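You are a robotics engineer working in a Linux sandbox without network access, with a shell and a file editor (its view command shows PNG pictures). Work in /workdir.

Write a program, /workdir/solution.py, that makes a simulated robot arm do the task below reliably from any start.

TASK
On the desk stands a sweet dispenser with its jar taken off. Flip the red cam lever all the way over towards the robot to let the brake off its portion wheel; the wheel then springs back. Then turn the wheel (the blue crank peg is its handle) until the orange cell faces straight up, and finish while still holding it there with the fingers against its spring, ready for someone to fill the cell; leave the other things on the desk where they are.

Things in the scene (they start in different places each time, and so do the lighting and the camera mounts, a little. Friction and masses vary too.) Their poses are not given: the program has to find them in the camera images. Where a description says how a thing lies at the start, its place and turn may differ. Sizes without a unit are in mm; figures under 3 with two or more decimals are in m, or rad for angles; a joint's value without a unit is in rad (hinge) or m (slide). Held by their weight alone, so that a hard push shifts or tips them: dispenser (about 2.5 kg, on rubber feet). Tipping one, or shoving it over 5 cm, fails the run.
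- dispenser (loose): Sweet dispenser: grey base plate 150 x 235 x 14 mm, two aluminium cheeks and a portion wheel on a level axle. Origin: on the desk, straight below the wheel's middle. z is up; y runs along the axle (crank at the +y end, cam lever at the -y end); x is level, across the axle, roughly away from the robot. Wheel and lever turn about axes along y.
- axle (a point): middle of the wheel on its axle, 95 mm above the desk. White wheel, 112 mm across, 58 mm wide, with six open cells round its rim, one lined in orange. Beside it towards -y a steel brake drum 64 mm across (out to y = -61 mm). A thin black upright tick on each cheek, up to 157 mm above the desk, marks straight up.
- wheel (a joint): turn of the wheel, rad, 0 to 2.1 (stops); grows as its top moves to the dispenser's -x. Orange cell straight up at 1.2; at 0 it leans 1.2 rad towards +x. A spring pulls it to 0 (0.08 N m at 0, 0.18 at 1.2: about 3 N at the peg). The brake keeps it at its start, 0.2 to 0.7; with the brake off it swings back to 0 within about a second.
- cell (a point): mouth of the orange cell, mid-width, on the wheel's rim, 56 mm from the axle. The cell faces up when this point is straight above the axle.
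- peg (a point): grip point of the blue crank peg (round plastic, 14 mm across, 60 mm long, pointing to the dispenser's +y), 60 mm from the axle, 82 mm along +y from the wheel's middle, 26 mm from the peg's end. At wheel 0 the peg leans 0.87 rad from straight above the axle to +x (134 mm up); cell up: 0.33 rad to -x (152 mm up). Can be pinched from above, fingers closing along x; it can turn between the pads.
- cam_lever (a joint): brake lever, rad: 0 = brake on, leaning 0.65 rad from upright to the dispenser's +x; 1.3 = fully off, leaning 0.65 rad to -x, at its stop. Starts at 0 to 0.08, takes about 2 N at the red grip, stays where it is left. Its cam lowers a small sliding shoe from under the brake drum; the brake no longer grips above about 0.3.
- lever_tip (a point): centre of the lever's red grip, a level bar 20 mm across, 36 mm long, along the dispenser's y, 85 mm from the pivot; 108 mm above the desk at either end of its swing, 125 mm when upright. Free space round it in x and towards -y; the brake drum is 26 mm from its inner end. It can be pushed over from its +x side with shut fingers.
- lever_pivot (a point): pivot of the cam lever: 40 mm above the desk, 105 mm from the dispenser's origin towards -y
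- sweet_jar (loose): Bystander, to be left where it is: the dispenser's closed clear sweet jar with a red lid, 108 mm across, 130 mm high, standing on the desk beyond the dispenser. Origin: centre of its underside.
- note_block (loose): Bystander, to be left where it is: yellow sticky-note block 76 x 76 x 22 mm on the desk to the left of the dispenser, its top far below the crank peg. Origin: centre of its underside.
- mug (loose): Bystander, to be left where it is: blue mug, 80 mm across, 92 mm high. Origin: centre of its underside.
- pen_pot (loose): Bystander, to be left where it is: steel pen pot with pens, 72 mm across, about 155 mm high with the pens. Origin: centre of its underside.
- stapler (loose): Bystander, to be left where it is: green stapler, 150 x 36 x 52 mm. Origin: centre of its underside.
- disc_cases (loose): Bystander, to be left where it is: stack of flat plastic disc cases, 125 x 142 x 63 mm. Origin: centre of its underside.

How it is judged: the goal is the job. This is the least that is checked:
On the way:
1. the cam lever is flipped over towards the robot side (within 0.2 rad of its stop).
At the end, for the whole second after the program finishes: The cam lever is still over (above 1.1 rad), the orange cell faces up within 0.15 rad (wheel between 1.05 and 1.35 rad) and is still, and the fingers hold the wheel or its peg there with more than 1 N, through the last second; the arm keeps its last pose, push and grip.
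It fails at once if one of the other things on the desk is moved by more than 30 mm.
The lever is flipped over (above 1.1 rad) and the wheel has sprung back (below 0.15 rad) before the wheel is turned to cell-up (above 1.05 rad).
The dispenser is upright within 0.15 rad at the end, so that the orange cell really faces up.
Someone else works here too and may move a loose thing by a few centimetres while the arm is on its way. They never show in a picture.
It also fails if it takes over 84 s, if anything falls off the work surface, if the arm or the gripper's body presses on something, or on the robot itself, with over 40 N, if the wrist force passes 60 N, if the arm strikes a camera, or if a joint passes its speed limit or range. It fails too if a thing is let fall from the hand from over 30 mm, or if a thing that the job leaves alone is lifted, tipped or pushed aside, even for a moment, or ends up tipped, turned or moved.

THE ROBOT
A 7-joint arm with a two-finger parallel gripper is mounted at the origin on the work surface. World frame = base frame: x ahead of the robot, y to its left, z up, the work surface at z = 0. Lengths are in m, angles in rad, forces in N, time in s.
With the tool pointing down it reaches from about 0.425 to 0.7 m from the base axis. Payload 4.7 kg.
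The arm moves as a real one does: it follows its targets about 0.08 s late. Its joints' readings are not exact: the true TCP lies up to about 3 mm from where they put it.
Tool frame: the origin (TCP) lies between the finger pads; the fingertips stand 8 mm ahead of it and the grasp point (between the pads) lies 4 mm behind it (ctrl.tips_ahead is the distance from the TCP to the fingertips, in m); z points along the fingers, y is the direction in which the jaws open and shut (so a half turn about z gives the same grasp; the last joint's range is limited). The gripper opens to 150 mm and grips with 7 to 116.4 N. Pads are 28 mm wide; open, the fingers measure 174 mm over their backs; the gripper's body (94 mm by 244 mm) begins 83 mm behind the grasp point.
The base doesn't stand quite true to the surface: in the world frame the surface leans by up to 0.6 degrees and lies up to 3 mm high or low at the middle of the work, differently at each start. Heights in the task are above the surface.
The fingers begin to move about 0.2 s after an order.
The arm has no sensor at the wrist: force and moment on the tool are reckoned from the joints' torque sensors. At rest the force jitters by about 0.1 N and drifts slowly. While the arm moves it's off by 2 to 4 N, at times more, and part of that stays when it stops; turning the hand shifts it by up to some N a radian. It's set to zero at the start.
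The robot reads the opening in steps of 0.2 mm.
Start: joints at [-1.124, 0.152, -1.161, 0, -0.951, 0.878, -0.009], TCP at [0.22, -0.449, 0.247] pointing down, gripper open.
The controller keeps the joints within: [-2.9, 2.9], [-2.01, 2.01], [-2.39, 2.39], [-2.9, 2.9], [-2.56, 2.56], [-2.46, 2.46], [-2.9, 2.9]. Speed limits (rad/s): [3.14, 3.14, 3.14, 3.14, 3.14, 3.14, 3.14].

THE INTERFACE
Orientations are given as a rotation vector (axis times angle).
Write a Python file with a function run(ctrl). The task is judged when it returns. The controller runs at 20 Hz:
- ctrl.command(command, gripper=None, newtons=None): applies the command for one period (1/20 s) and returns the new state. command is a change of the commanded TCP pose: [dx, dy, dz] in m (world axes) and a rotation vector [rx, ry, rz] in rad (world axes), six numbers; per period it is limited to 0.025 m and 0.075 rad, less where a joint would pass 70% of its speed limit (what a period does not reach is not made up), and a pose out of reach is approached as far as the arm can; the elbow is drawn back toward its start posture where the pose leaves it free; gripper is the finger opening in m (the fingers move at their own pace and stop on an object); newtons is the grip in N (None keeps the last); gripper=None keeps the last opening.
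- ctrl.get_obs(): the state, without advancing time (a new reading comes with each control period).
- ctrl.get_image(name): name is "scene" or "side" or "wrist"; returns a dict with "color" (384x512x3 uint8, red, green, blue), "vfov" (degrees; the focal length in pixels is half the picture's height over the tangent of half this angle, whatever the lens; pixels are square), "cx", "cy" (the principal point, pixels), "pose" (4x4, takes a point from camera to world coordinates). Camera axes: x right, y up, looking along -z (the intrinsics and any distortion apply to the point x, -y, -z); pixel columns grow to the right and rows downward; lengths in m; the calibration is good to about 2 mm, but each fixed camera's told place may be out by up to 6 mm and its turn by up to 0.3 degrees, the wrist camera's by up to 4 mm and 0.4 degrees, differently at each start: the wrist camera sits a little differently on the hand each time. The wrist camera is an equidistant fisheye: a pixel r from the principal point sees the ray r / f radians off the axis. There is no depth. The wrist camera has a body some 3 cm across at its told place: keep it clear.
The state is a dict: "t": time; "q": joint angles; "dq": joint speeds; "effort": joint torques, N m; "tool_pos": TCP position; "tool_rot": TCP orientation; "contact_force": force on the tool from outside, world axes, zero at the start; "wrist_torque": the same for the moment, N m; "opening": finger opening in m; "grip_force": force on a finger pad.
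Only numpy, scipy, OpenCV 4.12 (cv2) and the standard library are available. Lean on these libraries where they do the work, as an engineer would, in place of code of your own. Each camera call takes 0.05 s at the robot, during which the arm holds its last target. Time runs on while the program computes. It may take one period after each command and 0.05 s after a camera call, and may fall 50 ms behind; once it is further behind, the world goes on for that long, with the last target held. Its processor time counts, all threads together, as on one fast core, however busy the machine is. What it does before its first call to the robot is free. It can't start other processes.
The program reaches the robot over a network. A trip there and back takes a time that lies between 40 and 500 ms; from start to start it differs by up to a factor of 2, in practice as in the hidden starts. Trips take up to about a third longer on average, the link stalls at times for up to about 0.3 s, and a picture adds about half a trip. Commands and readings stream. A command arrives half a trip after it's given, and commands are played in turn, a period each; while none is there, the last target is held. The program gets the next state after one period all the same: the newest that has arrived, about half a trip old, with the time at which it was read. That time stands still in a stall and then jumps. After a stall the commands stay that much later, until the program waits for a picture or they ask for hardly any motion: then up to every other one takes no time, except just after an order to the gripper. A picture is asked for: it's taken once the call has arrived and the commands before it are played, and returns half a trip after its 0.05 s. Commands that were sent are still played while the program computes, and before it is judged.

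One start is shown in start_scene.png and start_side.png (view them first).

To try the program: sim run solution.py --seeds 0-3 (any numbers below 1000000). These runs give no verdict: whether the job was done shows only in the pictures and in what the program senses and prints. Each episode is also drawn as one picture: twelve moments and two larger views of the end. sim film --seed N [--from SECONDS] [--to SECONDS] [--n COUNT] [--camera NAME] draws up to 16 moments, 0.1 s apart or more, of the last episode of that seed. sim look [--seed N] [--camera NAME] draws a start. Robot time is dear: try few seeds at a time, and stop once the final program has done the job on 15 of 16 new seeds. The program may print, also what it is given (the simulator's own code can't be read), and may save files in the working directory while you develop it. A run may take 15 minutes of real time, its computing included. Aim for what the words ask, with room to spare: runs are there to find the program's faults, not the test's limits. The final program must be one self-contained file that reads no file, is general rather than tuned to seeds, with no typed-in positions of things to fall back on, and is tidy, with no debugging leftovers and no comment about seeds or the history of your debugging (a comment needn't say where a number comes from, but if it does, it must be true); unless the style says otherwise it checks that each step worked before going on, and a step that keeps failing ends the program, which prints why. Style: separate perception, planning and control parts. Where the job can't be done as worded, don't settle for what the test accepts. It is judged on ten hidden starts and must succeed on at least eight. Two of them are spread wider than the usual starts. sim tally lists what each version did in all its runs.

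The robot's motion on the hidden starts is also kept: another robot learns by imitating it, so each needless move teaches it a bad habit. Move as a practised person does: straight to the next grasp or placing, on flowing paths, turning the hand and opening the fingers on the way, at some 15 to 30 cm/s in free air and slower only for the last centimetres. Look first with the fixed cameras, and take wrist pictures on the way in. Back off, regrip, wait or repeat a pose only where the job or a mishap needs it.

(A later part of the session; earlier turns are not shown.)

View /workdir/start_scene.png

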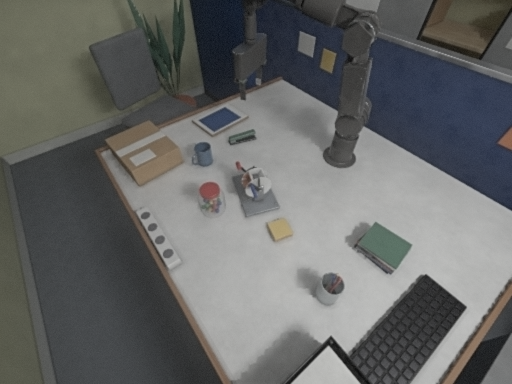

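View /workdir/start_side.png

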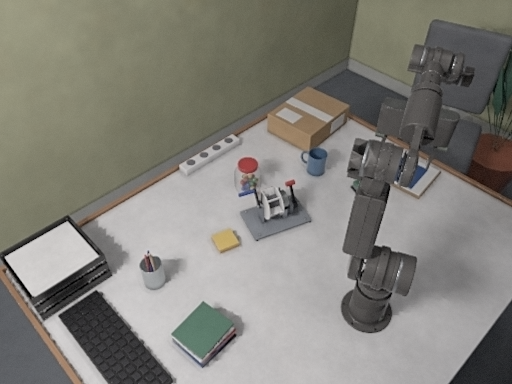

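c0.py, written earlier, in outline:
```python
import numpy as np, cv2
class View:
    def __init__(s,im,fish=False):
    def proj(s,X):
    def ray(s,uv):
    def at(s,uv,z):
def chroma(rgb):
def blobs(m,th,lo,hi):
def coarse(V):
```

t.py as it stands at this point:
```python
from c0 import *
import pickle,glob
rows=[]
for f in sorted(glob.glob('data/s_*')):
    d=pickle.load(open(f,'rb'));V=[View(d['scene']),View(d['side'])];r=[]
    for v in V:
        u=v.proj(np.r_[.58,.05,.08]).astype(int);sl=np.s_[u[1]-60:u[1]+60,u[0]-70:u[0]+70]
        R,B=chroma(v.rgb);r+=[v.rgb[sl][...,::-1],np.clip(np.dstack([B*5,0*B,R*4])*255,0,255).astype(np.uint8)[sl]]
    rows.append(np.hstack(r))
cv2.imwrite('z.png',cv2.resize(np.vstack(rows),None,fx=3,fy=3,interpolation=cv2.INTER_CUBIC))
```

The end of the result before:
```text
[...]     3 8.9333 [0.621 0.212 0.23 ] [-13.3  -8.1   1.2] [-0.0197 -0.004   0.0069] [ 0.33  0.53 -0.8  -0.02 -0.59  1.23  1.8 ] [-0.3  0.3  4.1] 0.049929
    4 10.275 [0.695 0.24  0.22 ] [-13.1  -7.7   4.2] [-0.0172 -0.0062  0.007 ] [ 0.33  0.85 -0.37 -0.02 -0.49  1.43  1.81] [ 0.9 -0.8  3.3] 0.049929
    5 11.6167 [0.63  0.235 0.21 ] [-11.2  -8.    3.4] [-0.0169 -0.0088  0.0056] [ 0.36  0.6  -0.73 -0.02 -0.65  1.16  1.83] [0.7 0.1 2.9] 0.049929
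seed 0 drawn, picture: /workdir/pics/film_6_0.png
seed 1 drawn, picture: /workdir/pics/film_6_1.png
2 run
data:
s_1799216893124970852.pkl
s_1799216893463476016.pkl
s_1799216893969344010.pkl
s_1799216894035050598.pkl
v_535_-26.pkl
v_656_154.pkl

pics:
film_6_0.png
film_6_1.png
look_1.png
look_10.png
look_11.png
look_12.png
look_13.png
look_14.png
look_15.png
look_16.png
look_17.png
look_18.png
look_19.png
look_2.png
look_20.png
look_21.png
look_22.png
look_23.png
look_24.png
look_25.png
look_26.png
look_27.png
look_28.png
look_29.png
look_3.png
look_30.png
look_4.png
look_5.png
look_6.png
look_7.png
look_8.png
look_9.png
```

```bash
cd /workdir; cat > t.py <<'E'
from c0 import *
import pickle,glob
np.set_printoptions(precision=3,suppress=True,linewidth=200)
rows=[]
for f in sorted(glob.glob('data/v_*')):
    d=pickle.load(open(f,'rb'));I=[p[0]['color'][...,::-1] for p in d['pics']]
    rows+=[np.hstack(I[:3]),np.hstack(I[3:])]
    print(d['obs'])
    for p,r,s in d['log'][:95:2]: print(round(s['t'],2),p,s['tool_pos'],s['contact_force'],round(s['opening'],3),s['q'])
cv2.imwrite('z.png',np.vstack(rows))
E
python3 t.py
```

View /workdir/z.png

View /workdir/pics/film_6_1.png

```text
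{'t': 1.1667, 'q': array([-1.123,  0.158, -1.171,  0.004, -0.956,  0.874, -0.009]), 'dq': array([-0.001,  0.005, -0.01 ,  0.002, -0.002,  0.002,  0.003]), 'effort': array([ -0.004, -28.677,  23.159,  -0.861,   2.931,  -0.075,   0.034]), 'tool_pos': array([ 0.221, -0.444,  0.238]), 'tool_rot': array([-1.652, -2.658, -0.02 ]), 'contact_force': array([ 0.013, -0.182,  2.33 ]), 'wrist_torque': array([-0.01 ,  0.002, -0.01 ]), 'grip_force': 0.0, 'opening': 0.149974}
1.22 [ 0.221 -0.444  0.238] [ 0.221 -0.444  0.238] [0.768 0.171 1.894] 0.15 [-1.123  0.158 -1.171  0.004 -0.956  0.874 -0.009]
1.32 [ 0.226 -0.44   0.238] [ 0.221 -0.444  0.238] [-0.133 -0.074  2.777] 0.15 [-1.123  0.158 -1.171  0.004 -0.956  0.874 -0.009]
1.42 [ 0.236 -0.433  0.237] [ 0.221 -0.444  0.238] [0.048 0.674 2.663] 0.15 [-1.123  0.158 -1.171  0.004 -0.956  0.874 -0.009]
1.52 [ 0.249 -0.423  0.237] [ 0.221 -0.444  0.238] [-0.21   0.201  2.465] 0.15 [-1.123  0.158 -1.171  0.004 -0.956  0.874 -0.008]
1.62 [ 0.265 -0.41   0.236] [ 0.221 -0.444  0.239] [ 0.36  -0.248  0.984] 0.15 [-1.121  0.157 -1.171  0.004 -0.956  0.874  0.012]
1.72 [ 0.284 -0.395  0.235] [ 0.227 -0.441  0.242] [-1.622 -0.502  2.529] 0.15 [-1.101  0.149 -1.172 -0.004 -0.956  0.873  0.054]
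1.82 [ 0.306 -0.378  0.234] [ 0.242 -0.432  0.242] [-0.21  -1.146  1.828] 0.15 [-1.072  0.143 -1.179  0.003 -0.956  0.869  0.111]
1.92 [ 0.33  -0.359  0.233] [ 0.257 -0.42   0.242] [-1.242 -1.195  2.282] 0.15 [-1.033  0.135 -1.188  0.002 -0.957  0.865  0.186]
2.02 [ 0.355 -0.34   0.231] [ 0.276 -0.406  0.241] [-1.645 -0.689  2.317] 0.15 [-0.985  0.129 -1.197  0.002 -0.959  0.861  0.28 ]
2.12 [ 0.381 -0.32   0.23 ] [ 0.297 -0.39   0.24 ] [-1.817 -1.732  2.361] 0.15 [-0.929  0.126 -1.202  0.001 -0.96   0.857  0.387]
2.22 [ 0.407 -0.299  0.229] [ 0.32  -0.371  0.239] [-1.554 -2.579  0.437] 0.15 [-0.869  0.126 -1.204 -0.    -0.96   0.855  0.505]
2.32 [ 0.433 -0.279  0.227] [ 0.343 -0.35   0.239] [ 0.032 -2.164  3.986] 0.15 [-0.804  0.128 -1.203 -0.002 -0.959  0.855  0.631]
2.42 [ 0.458 -0.259  0.226] [ 0.366 -0.328  0.234] [ 0.381 -1.247  1.687] 0.15 [-0.738  0.141 -1.2   -0.003 -0.956  0.859  0.763]
2.51 [ 0.483 -0.24   0.225] [ 0.389 -0.31   0.233] [ 0.186 -2.591  3.03 ] 0.15 [-0.678  0.158 -1.185 -0.004 -0.949  0.865  0.885]
2.62 [ 0.506 -0.223  0.224] [ 0.418 -0.288  0.231] [ 1.024 -0.883  2.507] 0.15 [-0.608  0.185 -1.159 -0.006 -0.938  0.874  1.027]
2.72 [ 0.526 -0.206  0.223] [ 0.443 -0.268  0.23 ] [ 0.407 -0.656  1.531] 0.15 [-0.547  0.216 -1.129 -0.007 -0.926  0.886  1.155]
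2.81 [ 0.544 -0.192  0.222] [ 0.466 -0.25   0.229] [ 0.948 -2.616  1.374] 0.15 [-0.495  0.248 -1.097 -0.008 -0.914  0.9    1.265]
2.92 [ 0.559 -0.181  0.221] [ 0.493 -0.229  0.227] [ 1.632 -1.047  1.961] 0.15 [-0.436  0.288 -1.055 -0.01  -0.899  0.917  1.383]
3.01 [ 0.57  -0.172  0.22 ] [ 0.515 -0.212  0.226] [ 0.928 -1.365  1.642] 0.15 [-0.391  0.323 -1.017 -0.01  -0.886  0.931  1.472]
3.12 [ 0.577 -0.167  0.22 ] [ 0.535 -0.196  0.225] [ 1.54  -2.995  1.937] 0.15 [-0.351  0.363 -0.973 -0.011 -0.871  0.95   1.563]
3.22 [ 0.58  -0.165  0.22 ] [ 0.551 -0.183  0.224] [ 2.535 -1.92   3.379] 0.15 [-0.321  0.396 -0.936 -0.011 -0.858  0.968  1.634]
3.31 [ 0.58  -0.165  0.22 ] [ 0.563 -0.174  0.223] [ 2.629 -3.242  1.152] 0.15 [-0.3    0.421 -0.907 -0.011 -0.848  0.983  1.683]
3.42 [ 0.58  -0.165  0.22 ] [ 0.572 -0.167  0.223] [ 2.327 -2.74   1.312] 0.15 [-0.284  0.442 -0.882 -0.011 -0.84   0.996  1.723]
3.51 [ 0.58  -0.165  0.22 ] [ 0.576 -0.165  0.223] [ 2.341 -0.938  1.461] 0.15 [-0.277  0.451 -0.869 -0.013 -0.835  1.003  1.738]
4.06 [ 0.581 -0.162  0.222] [ 0.579 -0.168  0.228] [ 1.704 -0.636  1.803] 0.15 [-0.279  0.453 -0.858 -0.016 -0.83   1.009  1.739]
4.16 [ 0.583 -0.154  0.226] [ 0.579 -0.169  0.228] [ 2.39  -0.941  1.866] 0.15 [-0.28   0.453 -0.858 -0.016 -0.829  1.009  1.739]
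4.26 [ 0.586 -0.143  0.232] [ 0.579 -0.169  0.228] [ 3.489 -0.931  1.491] 0.15 [-0.28   0.453 -0.858 -0.016 -0.829  1.009  1.738]
4.36 [ 0.589 -0.132  0.238] [ 0.579 -0.169  0.229] [ 1.759 -2.456 -0.7  ] 0.15 [-0.28   0.453 -0.855 -0.017 -0.829  1.012  1.74 ]
4.46 [ 0.592 -0.121  0.244] [ 0.579 -0.168  0.233] [ 3.705 -3.426  1.551] 0.146 [-0.278  0.454 -0.845 -0.017 -0.829  1.021  1.752]
4.55 [ 0.594 -0.114  0.248] [ 0.581 -0.163  0.238] [ 1.42  -7.49   0.558] 0.13 [-0.263  0.456 -0.831 -0.026 -0.829  1.033  1.768]
4.66 [ 0.595 -0.111  0.25 ] [ 0.587 -0.143  0.245] [ 3.213 -0.08   1.632] 0.106 [-0.234  0.46  -0.812 -0.017 -0.829  1.048  1.787]
4.76 [ 0.595 -0.111  0.25 ] [ 0.591 -0.126  0.251] [ 4.39  -1.547  0.686] 0.084 [-0.205  0.464 -0.793 -0.018 -0.828  1.064  1.805]
4.86 [ 0.595 -0.111  0.25 ] [ 0.593 -0.118  0.256] [ 2.285 -4.739  1.314] 0.062 [-0.191  0.468 -0.777 -0.018 -0.827  1.077  1.819]
4.95 [ 0.595 -0.111  0.25 ] [ 0.595 -0.114  0.258] [ 2.826 -0.857  0.963] 0.042 [-0.184  0.47  -0.769 -0.018 -0.826  1.084  1.827]
5.5 [ 0.593 -0.104  0.252] [ 0.594 -0.115  0.258] [ 2.798 -2.908  1.465] 0.0 [-0.187  0.471 -0.768 -0.017 -0.824  1.087  1.829]
5.61 [ 0.587 -0.085  0.256] [ 0.594 -0.115  0.258] [ 2.556 -2.295  1.798] 0.0 [-0.188  0.471 -0.768 -0.017 -0.824  1.087  1.829]
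5.7 [ 0.58  -0.06   0.262] [ 0.594 -0.115  0.258] [ 2.756 -3.04   1.282] 0.0 [-0.188  0.471 -0.768 -0.017 -0.824  1.087  1.829]
5.8 [ 0.572 -0.032  0.268] [ 0.594 -0.115  0.259] [ 4.202 -2.469  0.607] 0.0 [-0.187  0.47  -0.769 -0.017 -0.824  1.087  1.836]
5.9 [ 0.564 -0.007  0.274] [ 0.588 -0.112  0.262] [ -2.109 -28.797   1.065] 0.0 [-0.176  0.452 -0.785 -0.027 -0.832  1.083  1.86 ]
6.01 [0.559 0.011 0.278] [ 0.582 -0.077  0.269] [ 3.325 -4.175  0.974] 0.0 [-0.128  0.42  -0.808 -0.016 -0.846  1.076  1.9  ]
6.1 [0.557 0.018 0.28 ] [ 0.576 -0.049  0.275] [ 2.873 -2.141  2.559] 0.0 [-0.081  0.393 -0.825 -0.015 -0.859  1.072  1.941]
6.21 [0.557 0.018 0.28 ] [ 0.568 -0.018  0.282] [ 3.411 -2.441  1.876] 0.0 [-0.029  0.368 -0.84  -0.013 -0.871  1.072  1.986]
6.31 [0.557 0.018 0.28 ] [0.562 0.002 0.287] [ 2.224 -2.899  2.631] 0.0 [ 0.005  0.352 -0.848 -0.014 -0.879  1.072  2.021]
6.41 [0.557 0.018 0.28 ] [0.558 0.013 0.29 ] [ 2.671 -2.507  2.966] 0.0 [ 0.026  0.343 -0.852 -0.013 -0.884  1.073  2.041]
6.94 [0.556 0.02  0.277] [0.556 0.014 0.288] [ 2.559 -1.83   2.407] 0.0 [ 0.028  0.34  -0.858 -0.014 -0.887  1.069  2.045]
7.05 [0.552 0.023 0.27 ] [0.556 0.014 0.288] [ 2.418 -2.022  2.262] 0.0 [ 0.028  0.34  -0.858 -0.014 -0.887  1.069  2.045]
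7.15 [0.548 0.027 0.26 ] [0.556 0.014 0.288] [ 2.222 -2.03   2.794] 0.0 [ 0.028  0.34  -0.858 -0.014 -0.887  1.069  2.045]
7.25 [0.543 0.032 0.25 ] [0.556 0.014 0.287] [ 3.813 -3.139  2.205] 0.0 [ 0.028  0.336 -0.867 -0.014 -0.888  1.06   2.046]
{'t': 0.9083, 'q': array([-1.13 ,  0.159, -1.171,  0.004, -0.956,  0.874, -0.009]), 'dq': array([ 0.004, -0.003,  0.003,  0.001, -0.   , -0.001, -0.002]), 'effort': array([ -0.111, -27.998,  23.047,  -1.059,   3.221,  -0.154,  -0.064]), 'tool_pos': array([ 0.218, -0.446,  0.238]), 'tool_rot': array([-1.661, -2.651, -0.021]), 'contact_force': array([0.135, 1.595, 2.271]), 'wrist_torque': array([ 0.021, -0.029, -0.012]), 'grip_force': 0.0, 'opening': 0.149974}
0.96 [ 0.218 -0.445  0.238] [ 0.218 -0.446  0.238] [-0.389  1.696  3.212] 0.15 [-1.13   0.158 -1.17   0.004 -0.956  0.874 -0.009]
1.06 [ 0.221 -0.443  0.238] [ 0.218 -0.446  0.238] [0.004 0.038 2.962] 0.15 [-1.13   0.158 -1.171  0.004 -0.956  0.874 -0.009]
1.16 [ 0.226 -0.438  0.238] [ 0.218 -0.446  0.238] [0.786 0.126 3.176] 0.15 [-1.13   0.158 -1.171  0.004 -0.956  0.874 -0.009]
1.26 [ 0.234 -0.43   0.237] [ 0.219 -0.445  0.238] [ 0.076 -0.427  3.31 ] 0.15 [-1.127  0.158 -1.171  0.004 -0.956  0.874 -0.005]
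1.36 [ 0.245 -0.421  0.237] [ 0.224 -0.443  0.241] [-0.979 -0.454  2.84 ] 0.15 [-1.115  0.153 -1.171  0.004 -0.956  0.874  0.009]
1.46 [ 0.257 -0.409  0.237] [ 0.231 -0.438  0.245] [-1.277  0.49   3.133] 0.15 [-1.096  0.143 -1.173  0.002 -0.956  0.874  0.029]
1.56 [ 0.271 -0.396  0.236] [ 0.24  -0.431  0.246] [-0.069 -0.14   3.622] 0.15 [-1.072  0.134 -1.182  0.001 -0.956  0.87   0.058]
1.66 [ 0.288 -0.381  0.236] [ 0.252 -0.421  0.246] [-0.484 -0.788  1.982] 0.15 [-1.042  0.124 -1.192  0.001 -0.959  0.865  0.095]
1.76 [ 0.305 -0.365  0.235] [ 0.265 -0.409  0.245] [-1.097 -1.312  3.183] 0.15 [-1.005  0.114 -1.203  0.001 -0.962  0.86   0.14 ]
1.86 [ 0.325 -0.347  0.234] [ 0.281 -0.395  0.245] [-1.602 -0.555  3.985] 0.15 [-0.963  0.105 -1.213  0.001 -0.965  0.856  0.192]
1.96 [ 0.345 -0.328  0.234] [ 0.297 -0.379  0.244] [-1.088 -0.298  3.308] 0.15 [-0.916  0.098 -1.221 -0.    -0.968  0.852  0.251]
2.06 [ 0.367 -0.308  0.233] [ 0.315 -0.362  0.244] [-1.204 -1.482  1.883] 0.15 [-0.864  0.094 -1.227 -0.001 -0.969  0.849  0.315]
2.16 [ 0.389 -0.287  0.232] [ 0.335 -0.344  0.243] [-1.27  -0.81   1.895] 0.15 [-0.807  0.093 -1.229 -0.001 -0.969  0.847  0.385]
2.26 [ 0.412 -0.266  0.232] [ 0.355 -0.324  0.243] [ 0.355 -0.266  2.519] 0.15 [-0.748  0.093 -1.229 -0.002 -0.969  0.847  0.46 ]
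2.36 [ 0.436 -0.244  0.231] [ 0.374 -0.301  0.24 ] [-0.679 -0.944  2.734] 0.15 [-0.686  0.1   -1.228 -0.003 -0.968  0.849  0.537]
2.46 [ 0.461 -0.222  0.23 ] [ 0.394 -0.279  0.239] [-2.663 -1.254  1.82 ] 0.15 [-0.622  0.114 -1.218 -0.003 -0.963  0.858  0.616]
2.56 [ 0.485 -0.199  0.229] [ 0.418 -0.258  0.238] [-0.286 -0.095  2.921] 0.15 [-0.559  0.134 -1.198 -0.004 -0.954  0.863  0.696]
2.66 [ 0.509 -0.177  0.228] [ 0.442 -0.236  0.237] [-1.078 -1.403  2.024] 0.15 [-0.496  0.161 -1.173 -0.005 -0.944  0.873  0.776]
2.76 [ 0.534 -0.154  0.228] [ 0.466 -0.214  0.236] [-0.736 -1.003  3.672] 0.15 [-0.435  0.193 -1.14  -0.006 -0.932  0.886  0.853]
2.85 [ 0.558 -0.132  0.227] [ 0.488 -0.194  0.236] [-0.283 -1.249  3.263] 0.15 [-0.381  0.228 -1.104 -0.007 -0.918  0.901  0.922]
2.95 [ 0.581 -0.11   0.226] [ 0.512 -0.172  0.235] [-1.555 -1.525  4.002] 0.15 [-0.325  0.271 -1.058 -0.008 -0.902  0.921  0.993]
3.06 [ 0.604 -0.089  0.225] [ 0.538 -0.148  0.234] [-1.265 -0.218  3.918] 0.15 [-0.269  0.324 -1.    -0.009 -0.882  0.947  1.067]
3.15 [ 0.626 -0.069  0.225] [ 0.56  -0.128  0.233] [-0.286 -0.645  2.696] 0.15 [-0.225  0.372 -0.945 -0.01  -0.863  0.974  1.126]
3.26 [ 0.647 -0.049  0.224] [ 0.586 -0.105  0.232] [-0.695 -0.723  3.197] 0.15 [-0.177  0.433 -0.873 -0.011 -0.838  1.01   1.19 ]
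3.36 [ 0.667 -0.031  0.223] [ 0.608 -0.084  0.232] [-0.774  0.201  3.609] 0.15 [-0.136  0.494 -0.799 -0.012 -0.812  1.05   1.245]
3.46 [ 0.686 -0.014  0.223] [ 0.63  -0.064  0.231] [-0.823 -1.188  4.126] 0.15 [-0.1    0.557 -0.72  -0.013 -0.784  1.095  1.295]
3.56 [0.703 0.002 0.222] [ 0.651 -0.045  0.23 ] [-1.339 -0.645  3.302] 0.15 [-0.068  0.623 -0.635 -0.014 -0.751  1.147  1.341]
3.65 [0.718 0.016 0.222] [ 0.669 -0.028  0.229] [-1.839 -0.231  3.458] 0.15 [-0.041  0.687 -0.552 -0.014 -0.717  1.201  1.379]
3.76 [0.732 0.028 0.221] [ 0.689 -0.01   0.229] [-1.288  1.121  1.216] 0.15 [-0.012  0.765 -0.448 -0.015 -0.67   1.274  1.419]
3.86 [0.743 0.039 0.221] [0.706 0.007 0.228] [-1.18  -1.217  3.718] 0.15 [ 0.012  0.84  -0.346 -0.016 -0.615  1.354  1.451]
3.96 [0.752 0.047 0.22 ] [0.722 0.022 0.228] [-1.673 -0.973  2.73 ] 0.15 [ 0.034  0.92  -0.239 -0.017 -0.545  1.45   1.479]
4.05 [0.759 0.053 0.22 ] [0.735 0.036 0.228] [-0.536 -0.882  3.036] 0.15 [ 0.052  0.999 -0.135 -0.017 -0.453  1.563  1.5  ]
4.16 [0.763 0.057 0.22 ] [0.747 0.048 0.227] [0.778 0.744 4.357] 0.15 [ 0.066  1.095 -0.024 -0.017 -0.27   1.76   1.519]
4.26 [0.765 0.058 0.22 ] [0.752 0.052 0.224] [ 0.194 -1.027  4.47 ] 0.15 [ 0.07   1.137 -0.009 -0.017 -0.071  1.934  1.53 ]
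4.36 [0.765 0.058 0.22 ] [0.754 0.056 0.223] [-1.162 -0.157  1.18 ] 0.15 [ 0.075  1.146 -0.009 -0.017 -0.01   1.981  1.54 ]
4.46 [0.765 0.058 0.22 ] [0.755 0.059 0.224] [-0.528 -0.46   3.042] 0.15 [ 0.08   1.147 -0.008 -0.018 -0.002  1.985  1.544]
4.56 [0.765 0.058 0.22 ] [0.755 0.057 0.224] [-0.307  0.654  2.115] 0.15 [ 0.078  1.148 -0.006 -0.019 -0.001  1.985  1.544]
5.0 [0.764 0.061 0.222] [0.756 0.052 0.225] [-0.555 -0.203  3.49 ] 0.15 [ 0.07   1.15  -0.    -0.02  -0.001  1.986  1.542]
5.11 [0.762 0.069 0.226] [0.756 0.051 0.225] [-0.221  0.617  3.99 ] 0.15 [ 0.07   1.15   0.    -0.02  -0.001  1.986  1.542]
5.21 [0.759 0.08  0.232] [0.756 0.051 0.225] [0.086 1.051 4.203] 0.15 [ 0.07   1.15   0.    -0.02  -0.001  1.986  1.542]
5.31 [0.756 0.091 0.238] [0.756 0.052 0.226] [0.321 1.465 3.888] 0.15 [ 0.071  1.15   0.001 -0.02  -0.001  1.987  1.549]
5.41 [0.753 0.102 0.244] [0.753 0.055 0.227] [ 0.066 -5.472  1.424] 0.135 [ 0.075  1.148  0.    -0.021 -0.002  1.993  1.562]
5.51 [0.751 0.109 0.248] [0.749 0.071 0.235] [ 0.17  -0.538  3.063] 0.114 [ 0.098  1.138  0.001 -0.021 -0.002  2.002  1.576]
5.61 [0.75  0.112 0.25 ] [0.744 0.089 0.243] [ 0.562 -0.862  2.355] 0.092 [ 0.122  1.127  0.001 -0.021 -0.002  2.01   1.591]
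5.71 [0.75  0.112 0.25 ] [0.739 0.106 0.249] [0.012 2.352 1.998] 0.07 [ 0.145  1.119  0.001 -0.021 -0.002  2.017  1.604]
5.81 [0.75  0.112 0.25 ] [0.736 0.109 0.253] [ 0.161 -1.403  2.285] 0.048 [ 0.15   1.114  0.001 -0.021 -0.002  2.025  1.612]
5.91 [0.75  0.112 0.25 ] [0.735 0.108 0.254] [0.197 1.179 2.692] 0.026 [ 0.149  1.113  0.001 -0.021 -0.002  2.027  1.614]
6.34 [0.745 0.117 0.252] [0.737 0.105 0.255] [-2.382  1.208  2.246] 0.0 [ 0.144  1.112  0.001 -0.021 -0.002  2.023  1.614]
```

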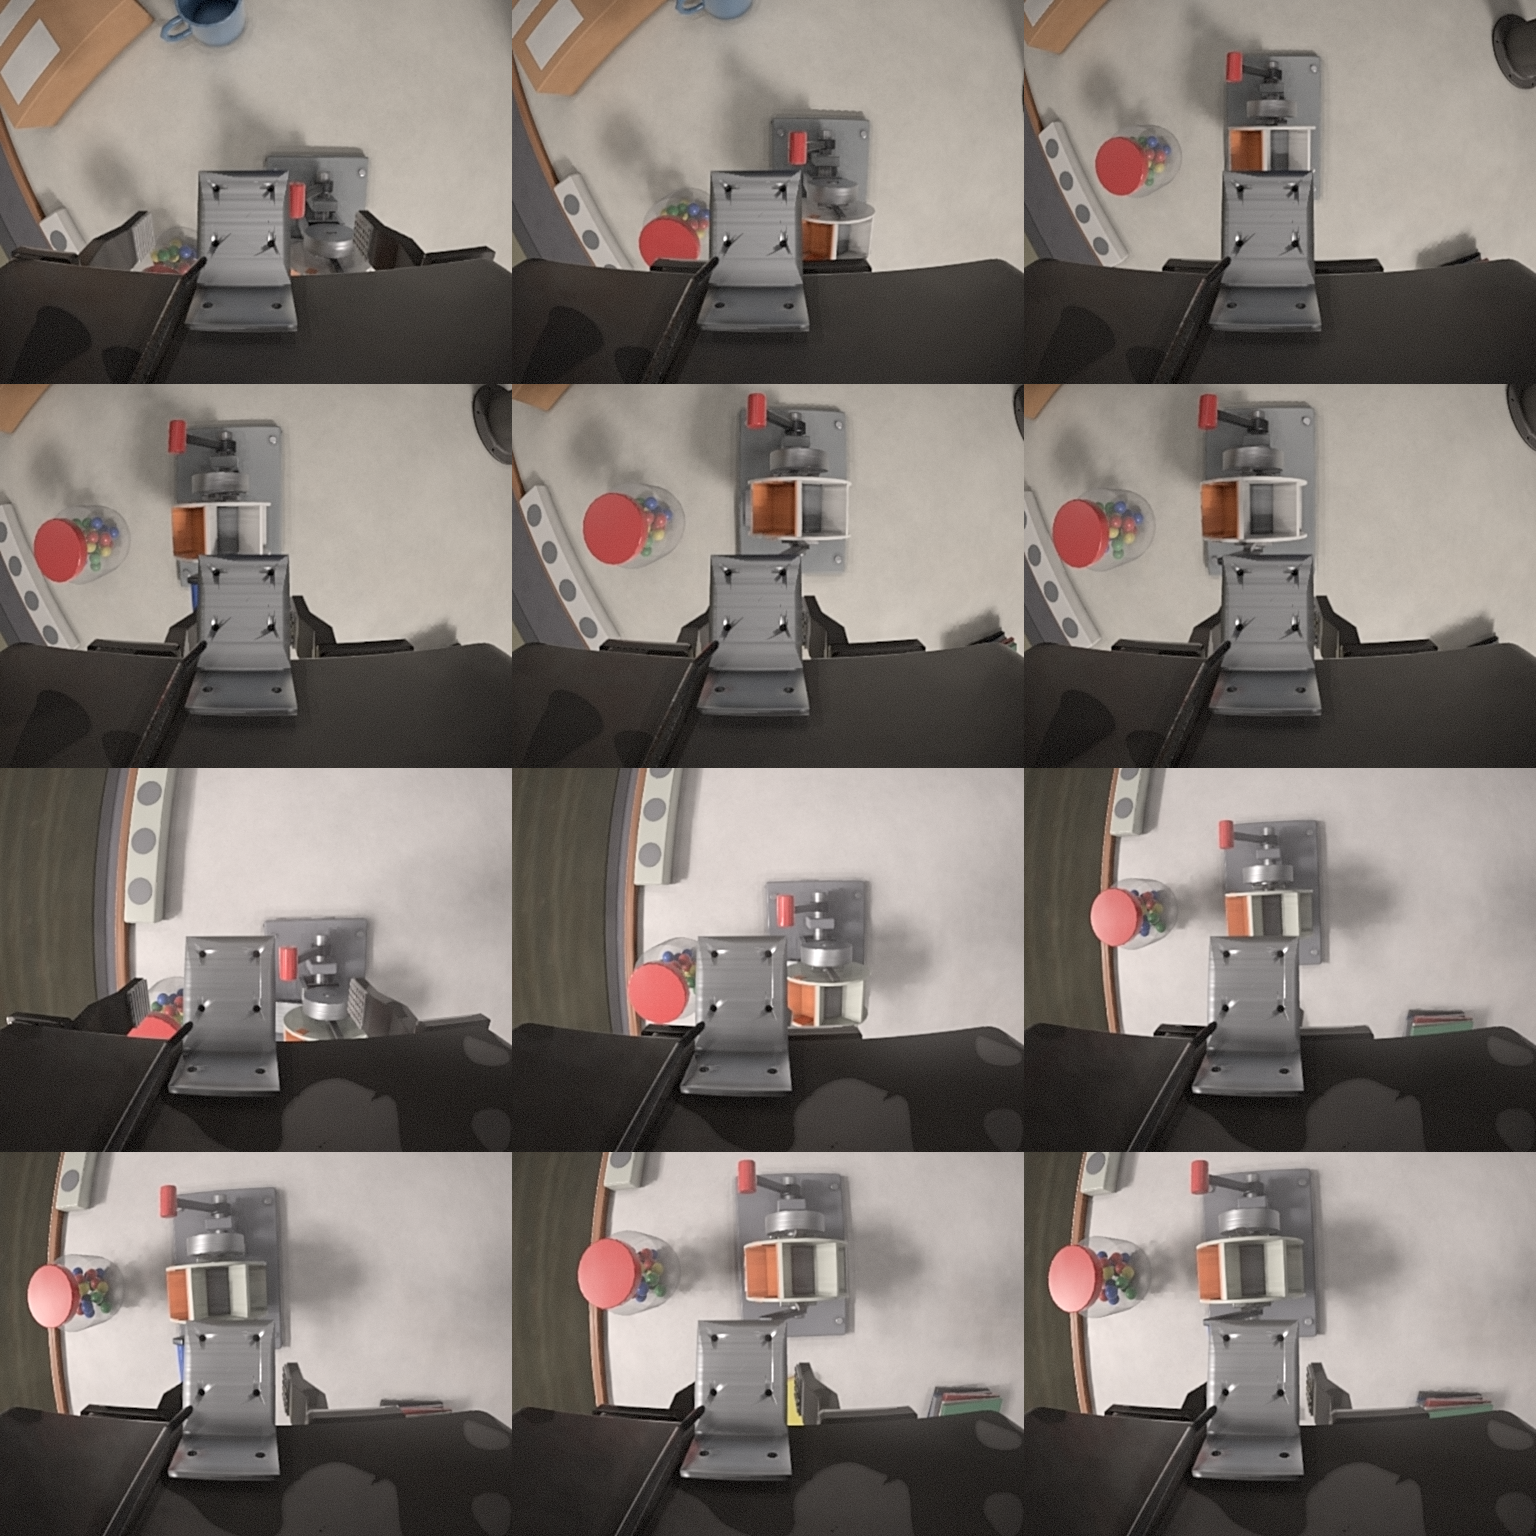

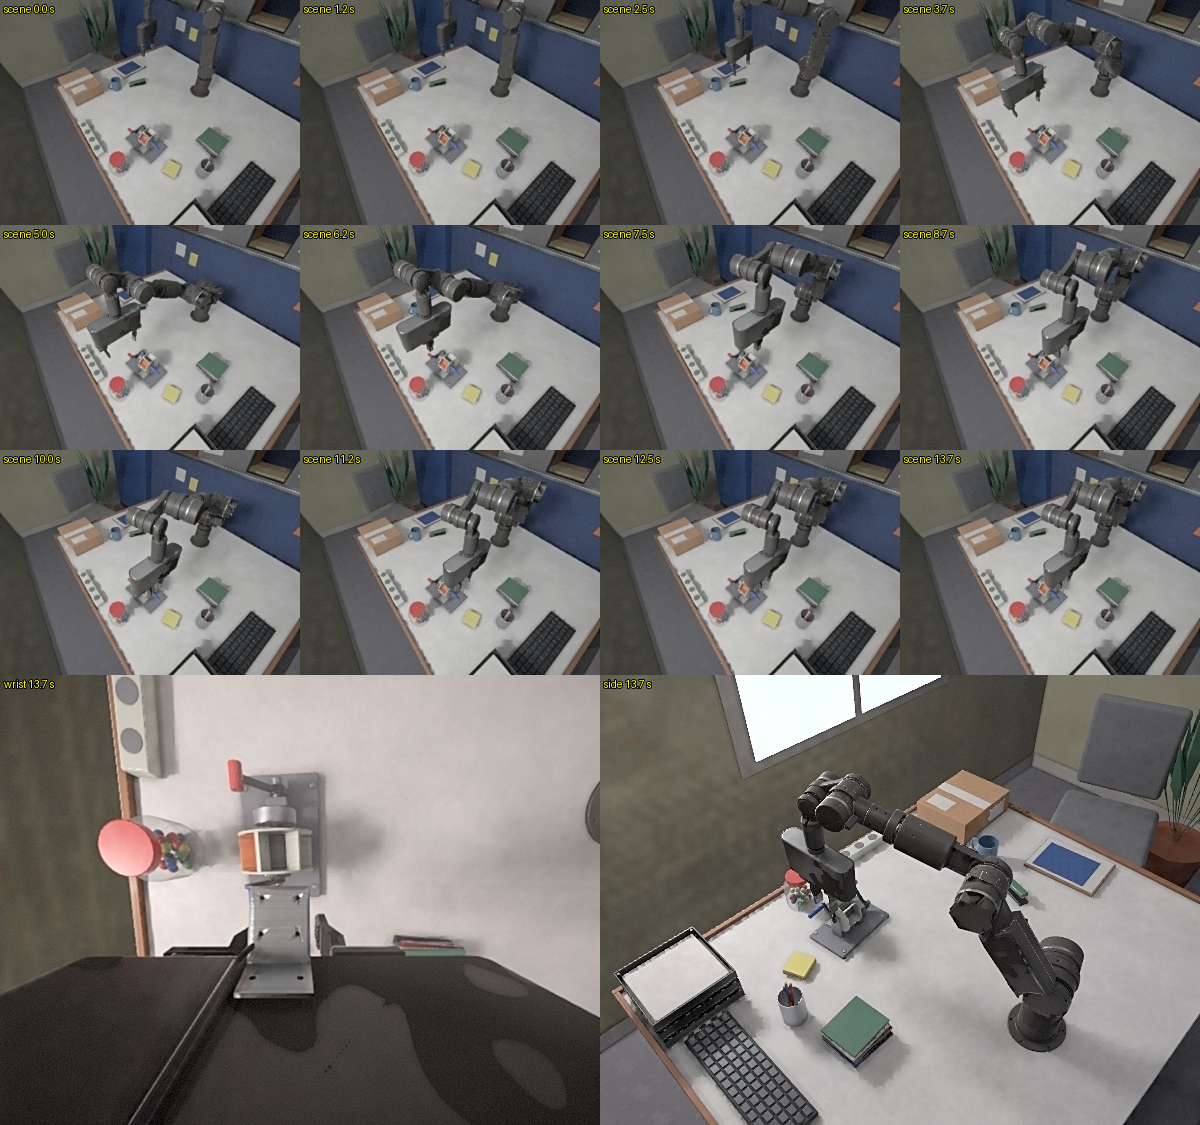

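```bash
cd /workdir; cat > t.py <<'E'
from c0 import *
import pickle,glob
from scipy.optimize import least_squares
np.set_printoptions(precision=4,suppress=True,linewidth=200)
rows=[];Q=[];X=[]
for f in sorted(glob.glob('data/v_*')):
    d=pickle.load(open(f,'rb'));I=[p[0]['color'][...,::-1] for p in d['pics']]
    rows+=[np.hstack([I[1][90:280,235:375],I[4][5:195,215:355],I[5][5:195,165:305]])]
    for p,r,s in d['log']: Q.append(s['q']);X.append(s['tool_pos'])
cv2.imwrite('z.png',cv2.resize(np.vstack(rows),None,fx=4.2,fy=4.2,interpolation=cv2.INTER_CUBIC))
Q=np.array(Q);X=np.array(X)
a=np.cumsum(np.c_[Q[:,1],-Q[:,2],-Q[:,4],Q[:,5]],1)
A=np.r_[np.c_[np.sin(a),0*a[:,0]],np.c_[np.cos(a),1+0*a[:,0]]];b=np.r_[np.hypot(X[:,0],X[:,1]),X[:,2]]
L=np.linalg.lstsq(A,b)[0];print(L,np.abs(A@L-b).max())
E
python3 t.py
```

View /workdir/z.png

```text
[0.3415 0.3723 0.1149 0.3538 0.241 ] 0.00019480901146534668
```

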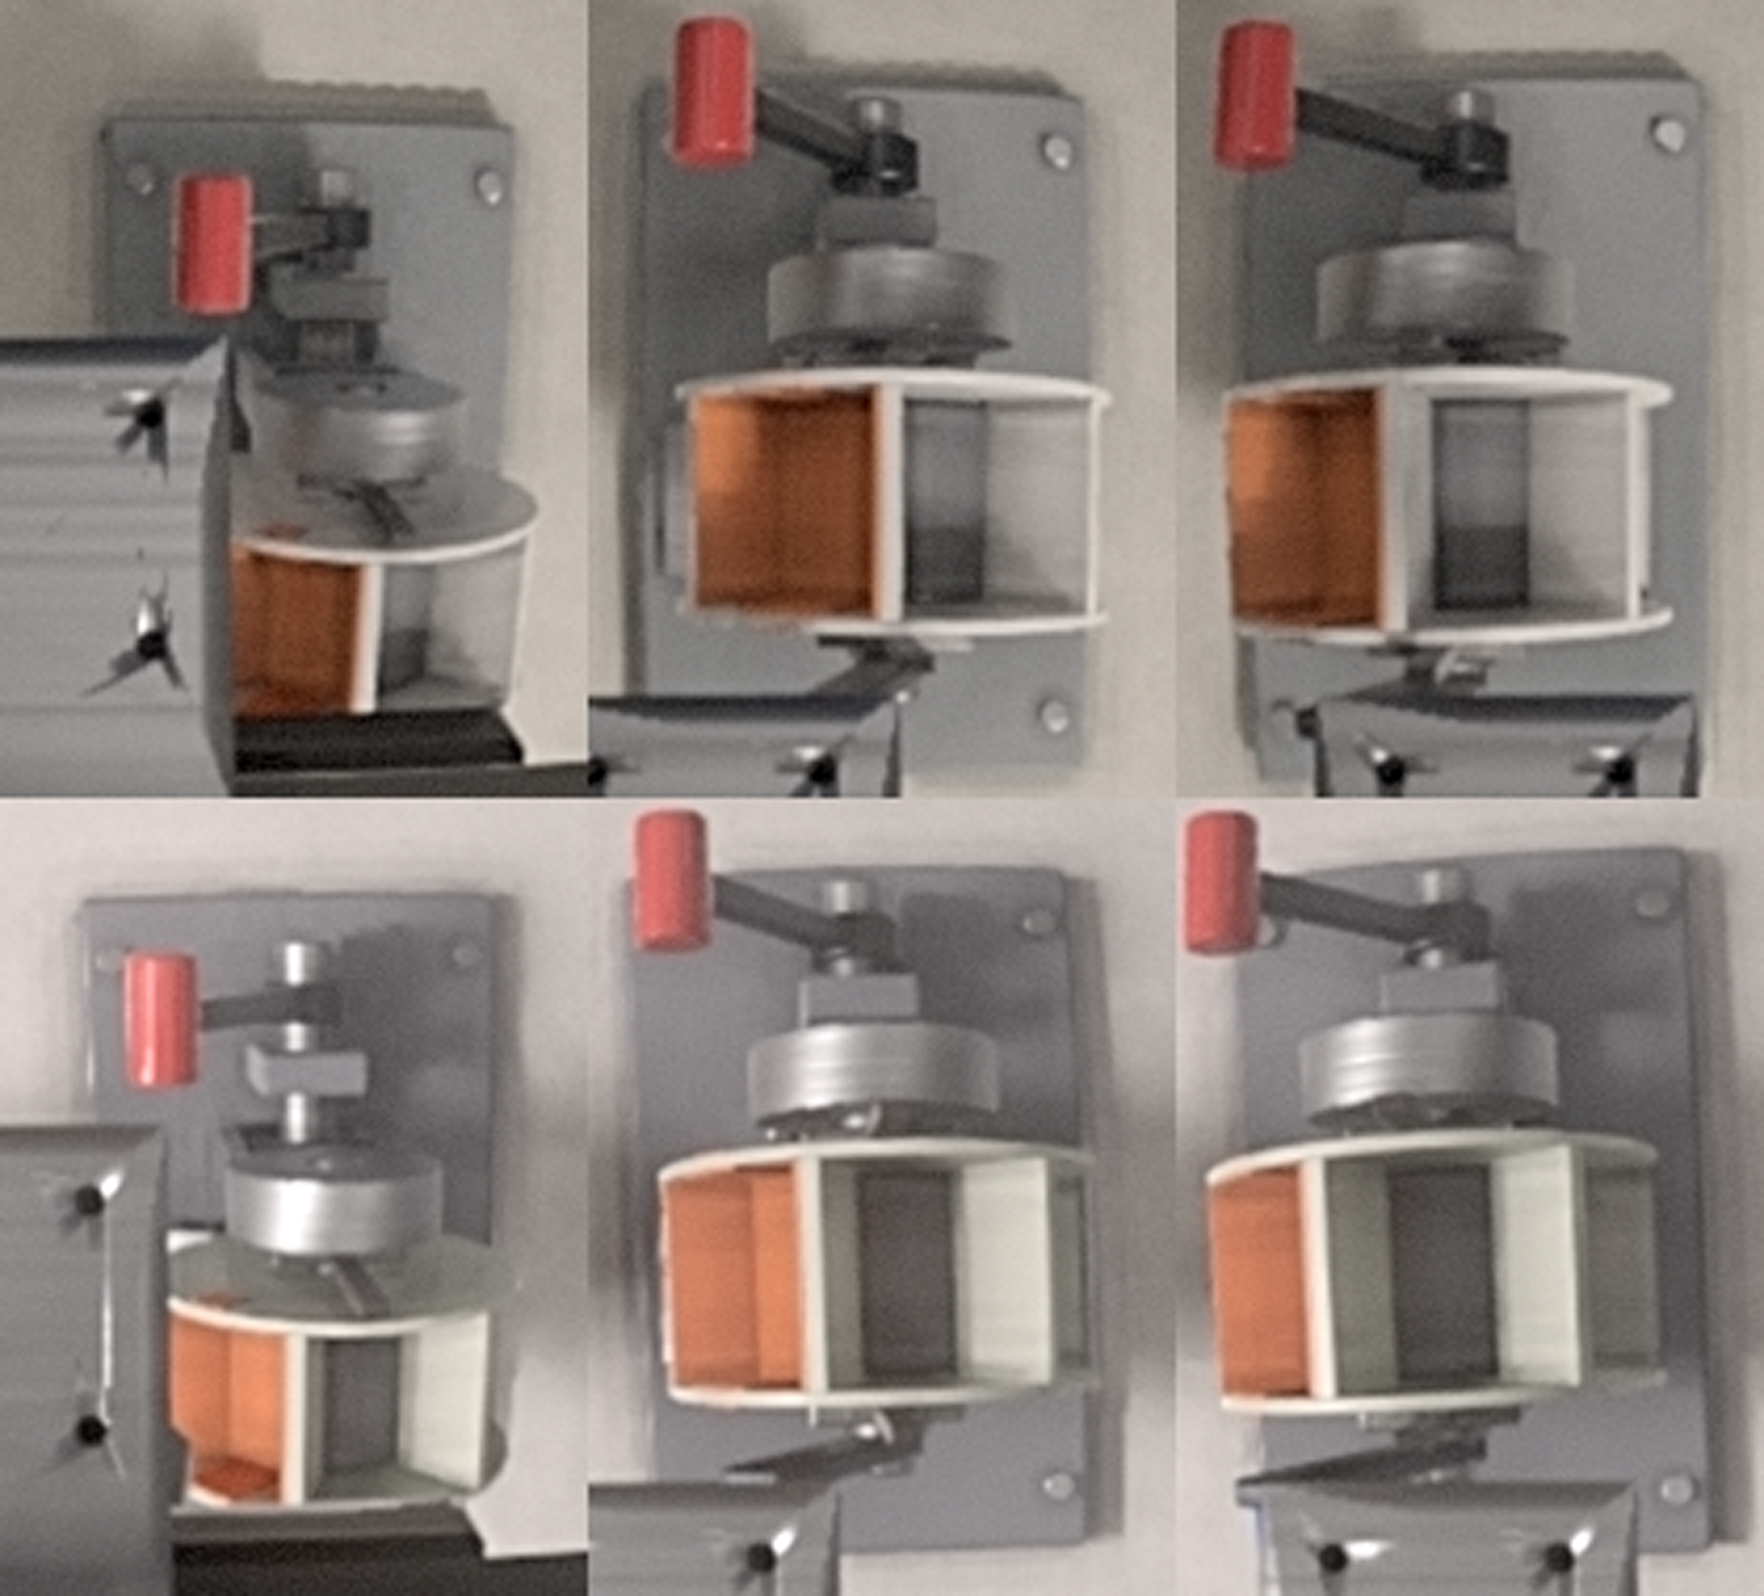

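```bash
cd /workdir; cat > t.py <<'E'
from c0 import *
import pickle,glob
from scipy.spatial.transform import Rotation as Rot
rows=[];K=7
for f in sorted(glob.glob('data/s_*')):
    d=pickle.load(open(f,'rb'));v=View(d['wrist'],True);o=d['obs']
    P=np.eye(4);P[:3,3]=[-.0766,-.0054,-.195];P[:3,:3]=[[0,-.971,-.239],[-1,0,0],[0,.239,-.971]];v.P=P
    I=cv2.resize(v.rgb[...,::-1],None,fx=K,fy=K,interpolation=cv2.INTER_CUBIC)
    for x in (-.014,.014):
      for y in (.075,-.075):
        for z in (.008,-.016):
            u=(v.proj(np.array([x,y,z]))+.5)*K;cv2.circle(I,tuple(u.astype(int)),3,(0,0,255),-1)
    rows.append(np.hstack([I[195*K:275*K,100*K:165*K],I[195*K:275*K,340*K:405*K]]))
cv2.imwrite('z.png',np.vstack([np.hstack(rows[:2]),np.hstack(rows[2:])]))
E
python3 t.py
```

View /workdir/z.png

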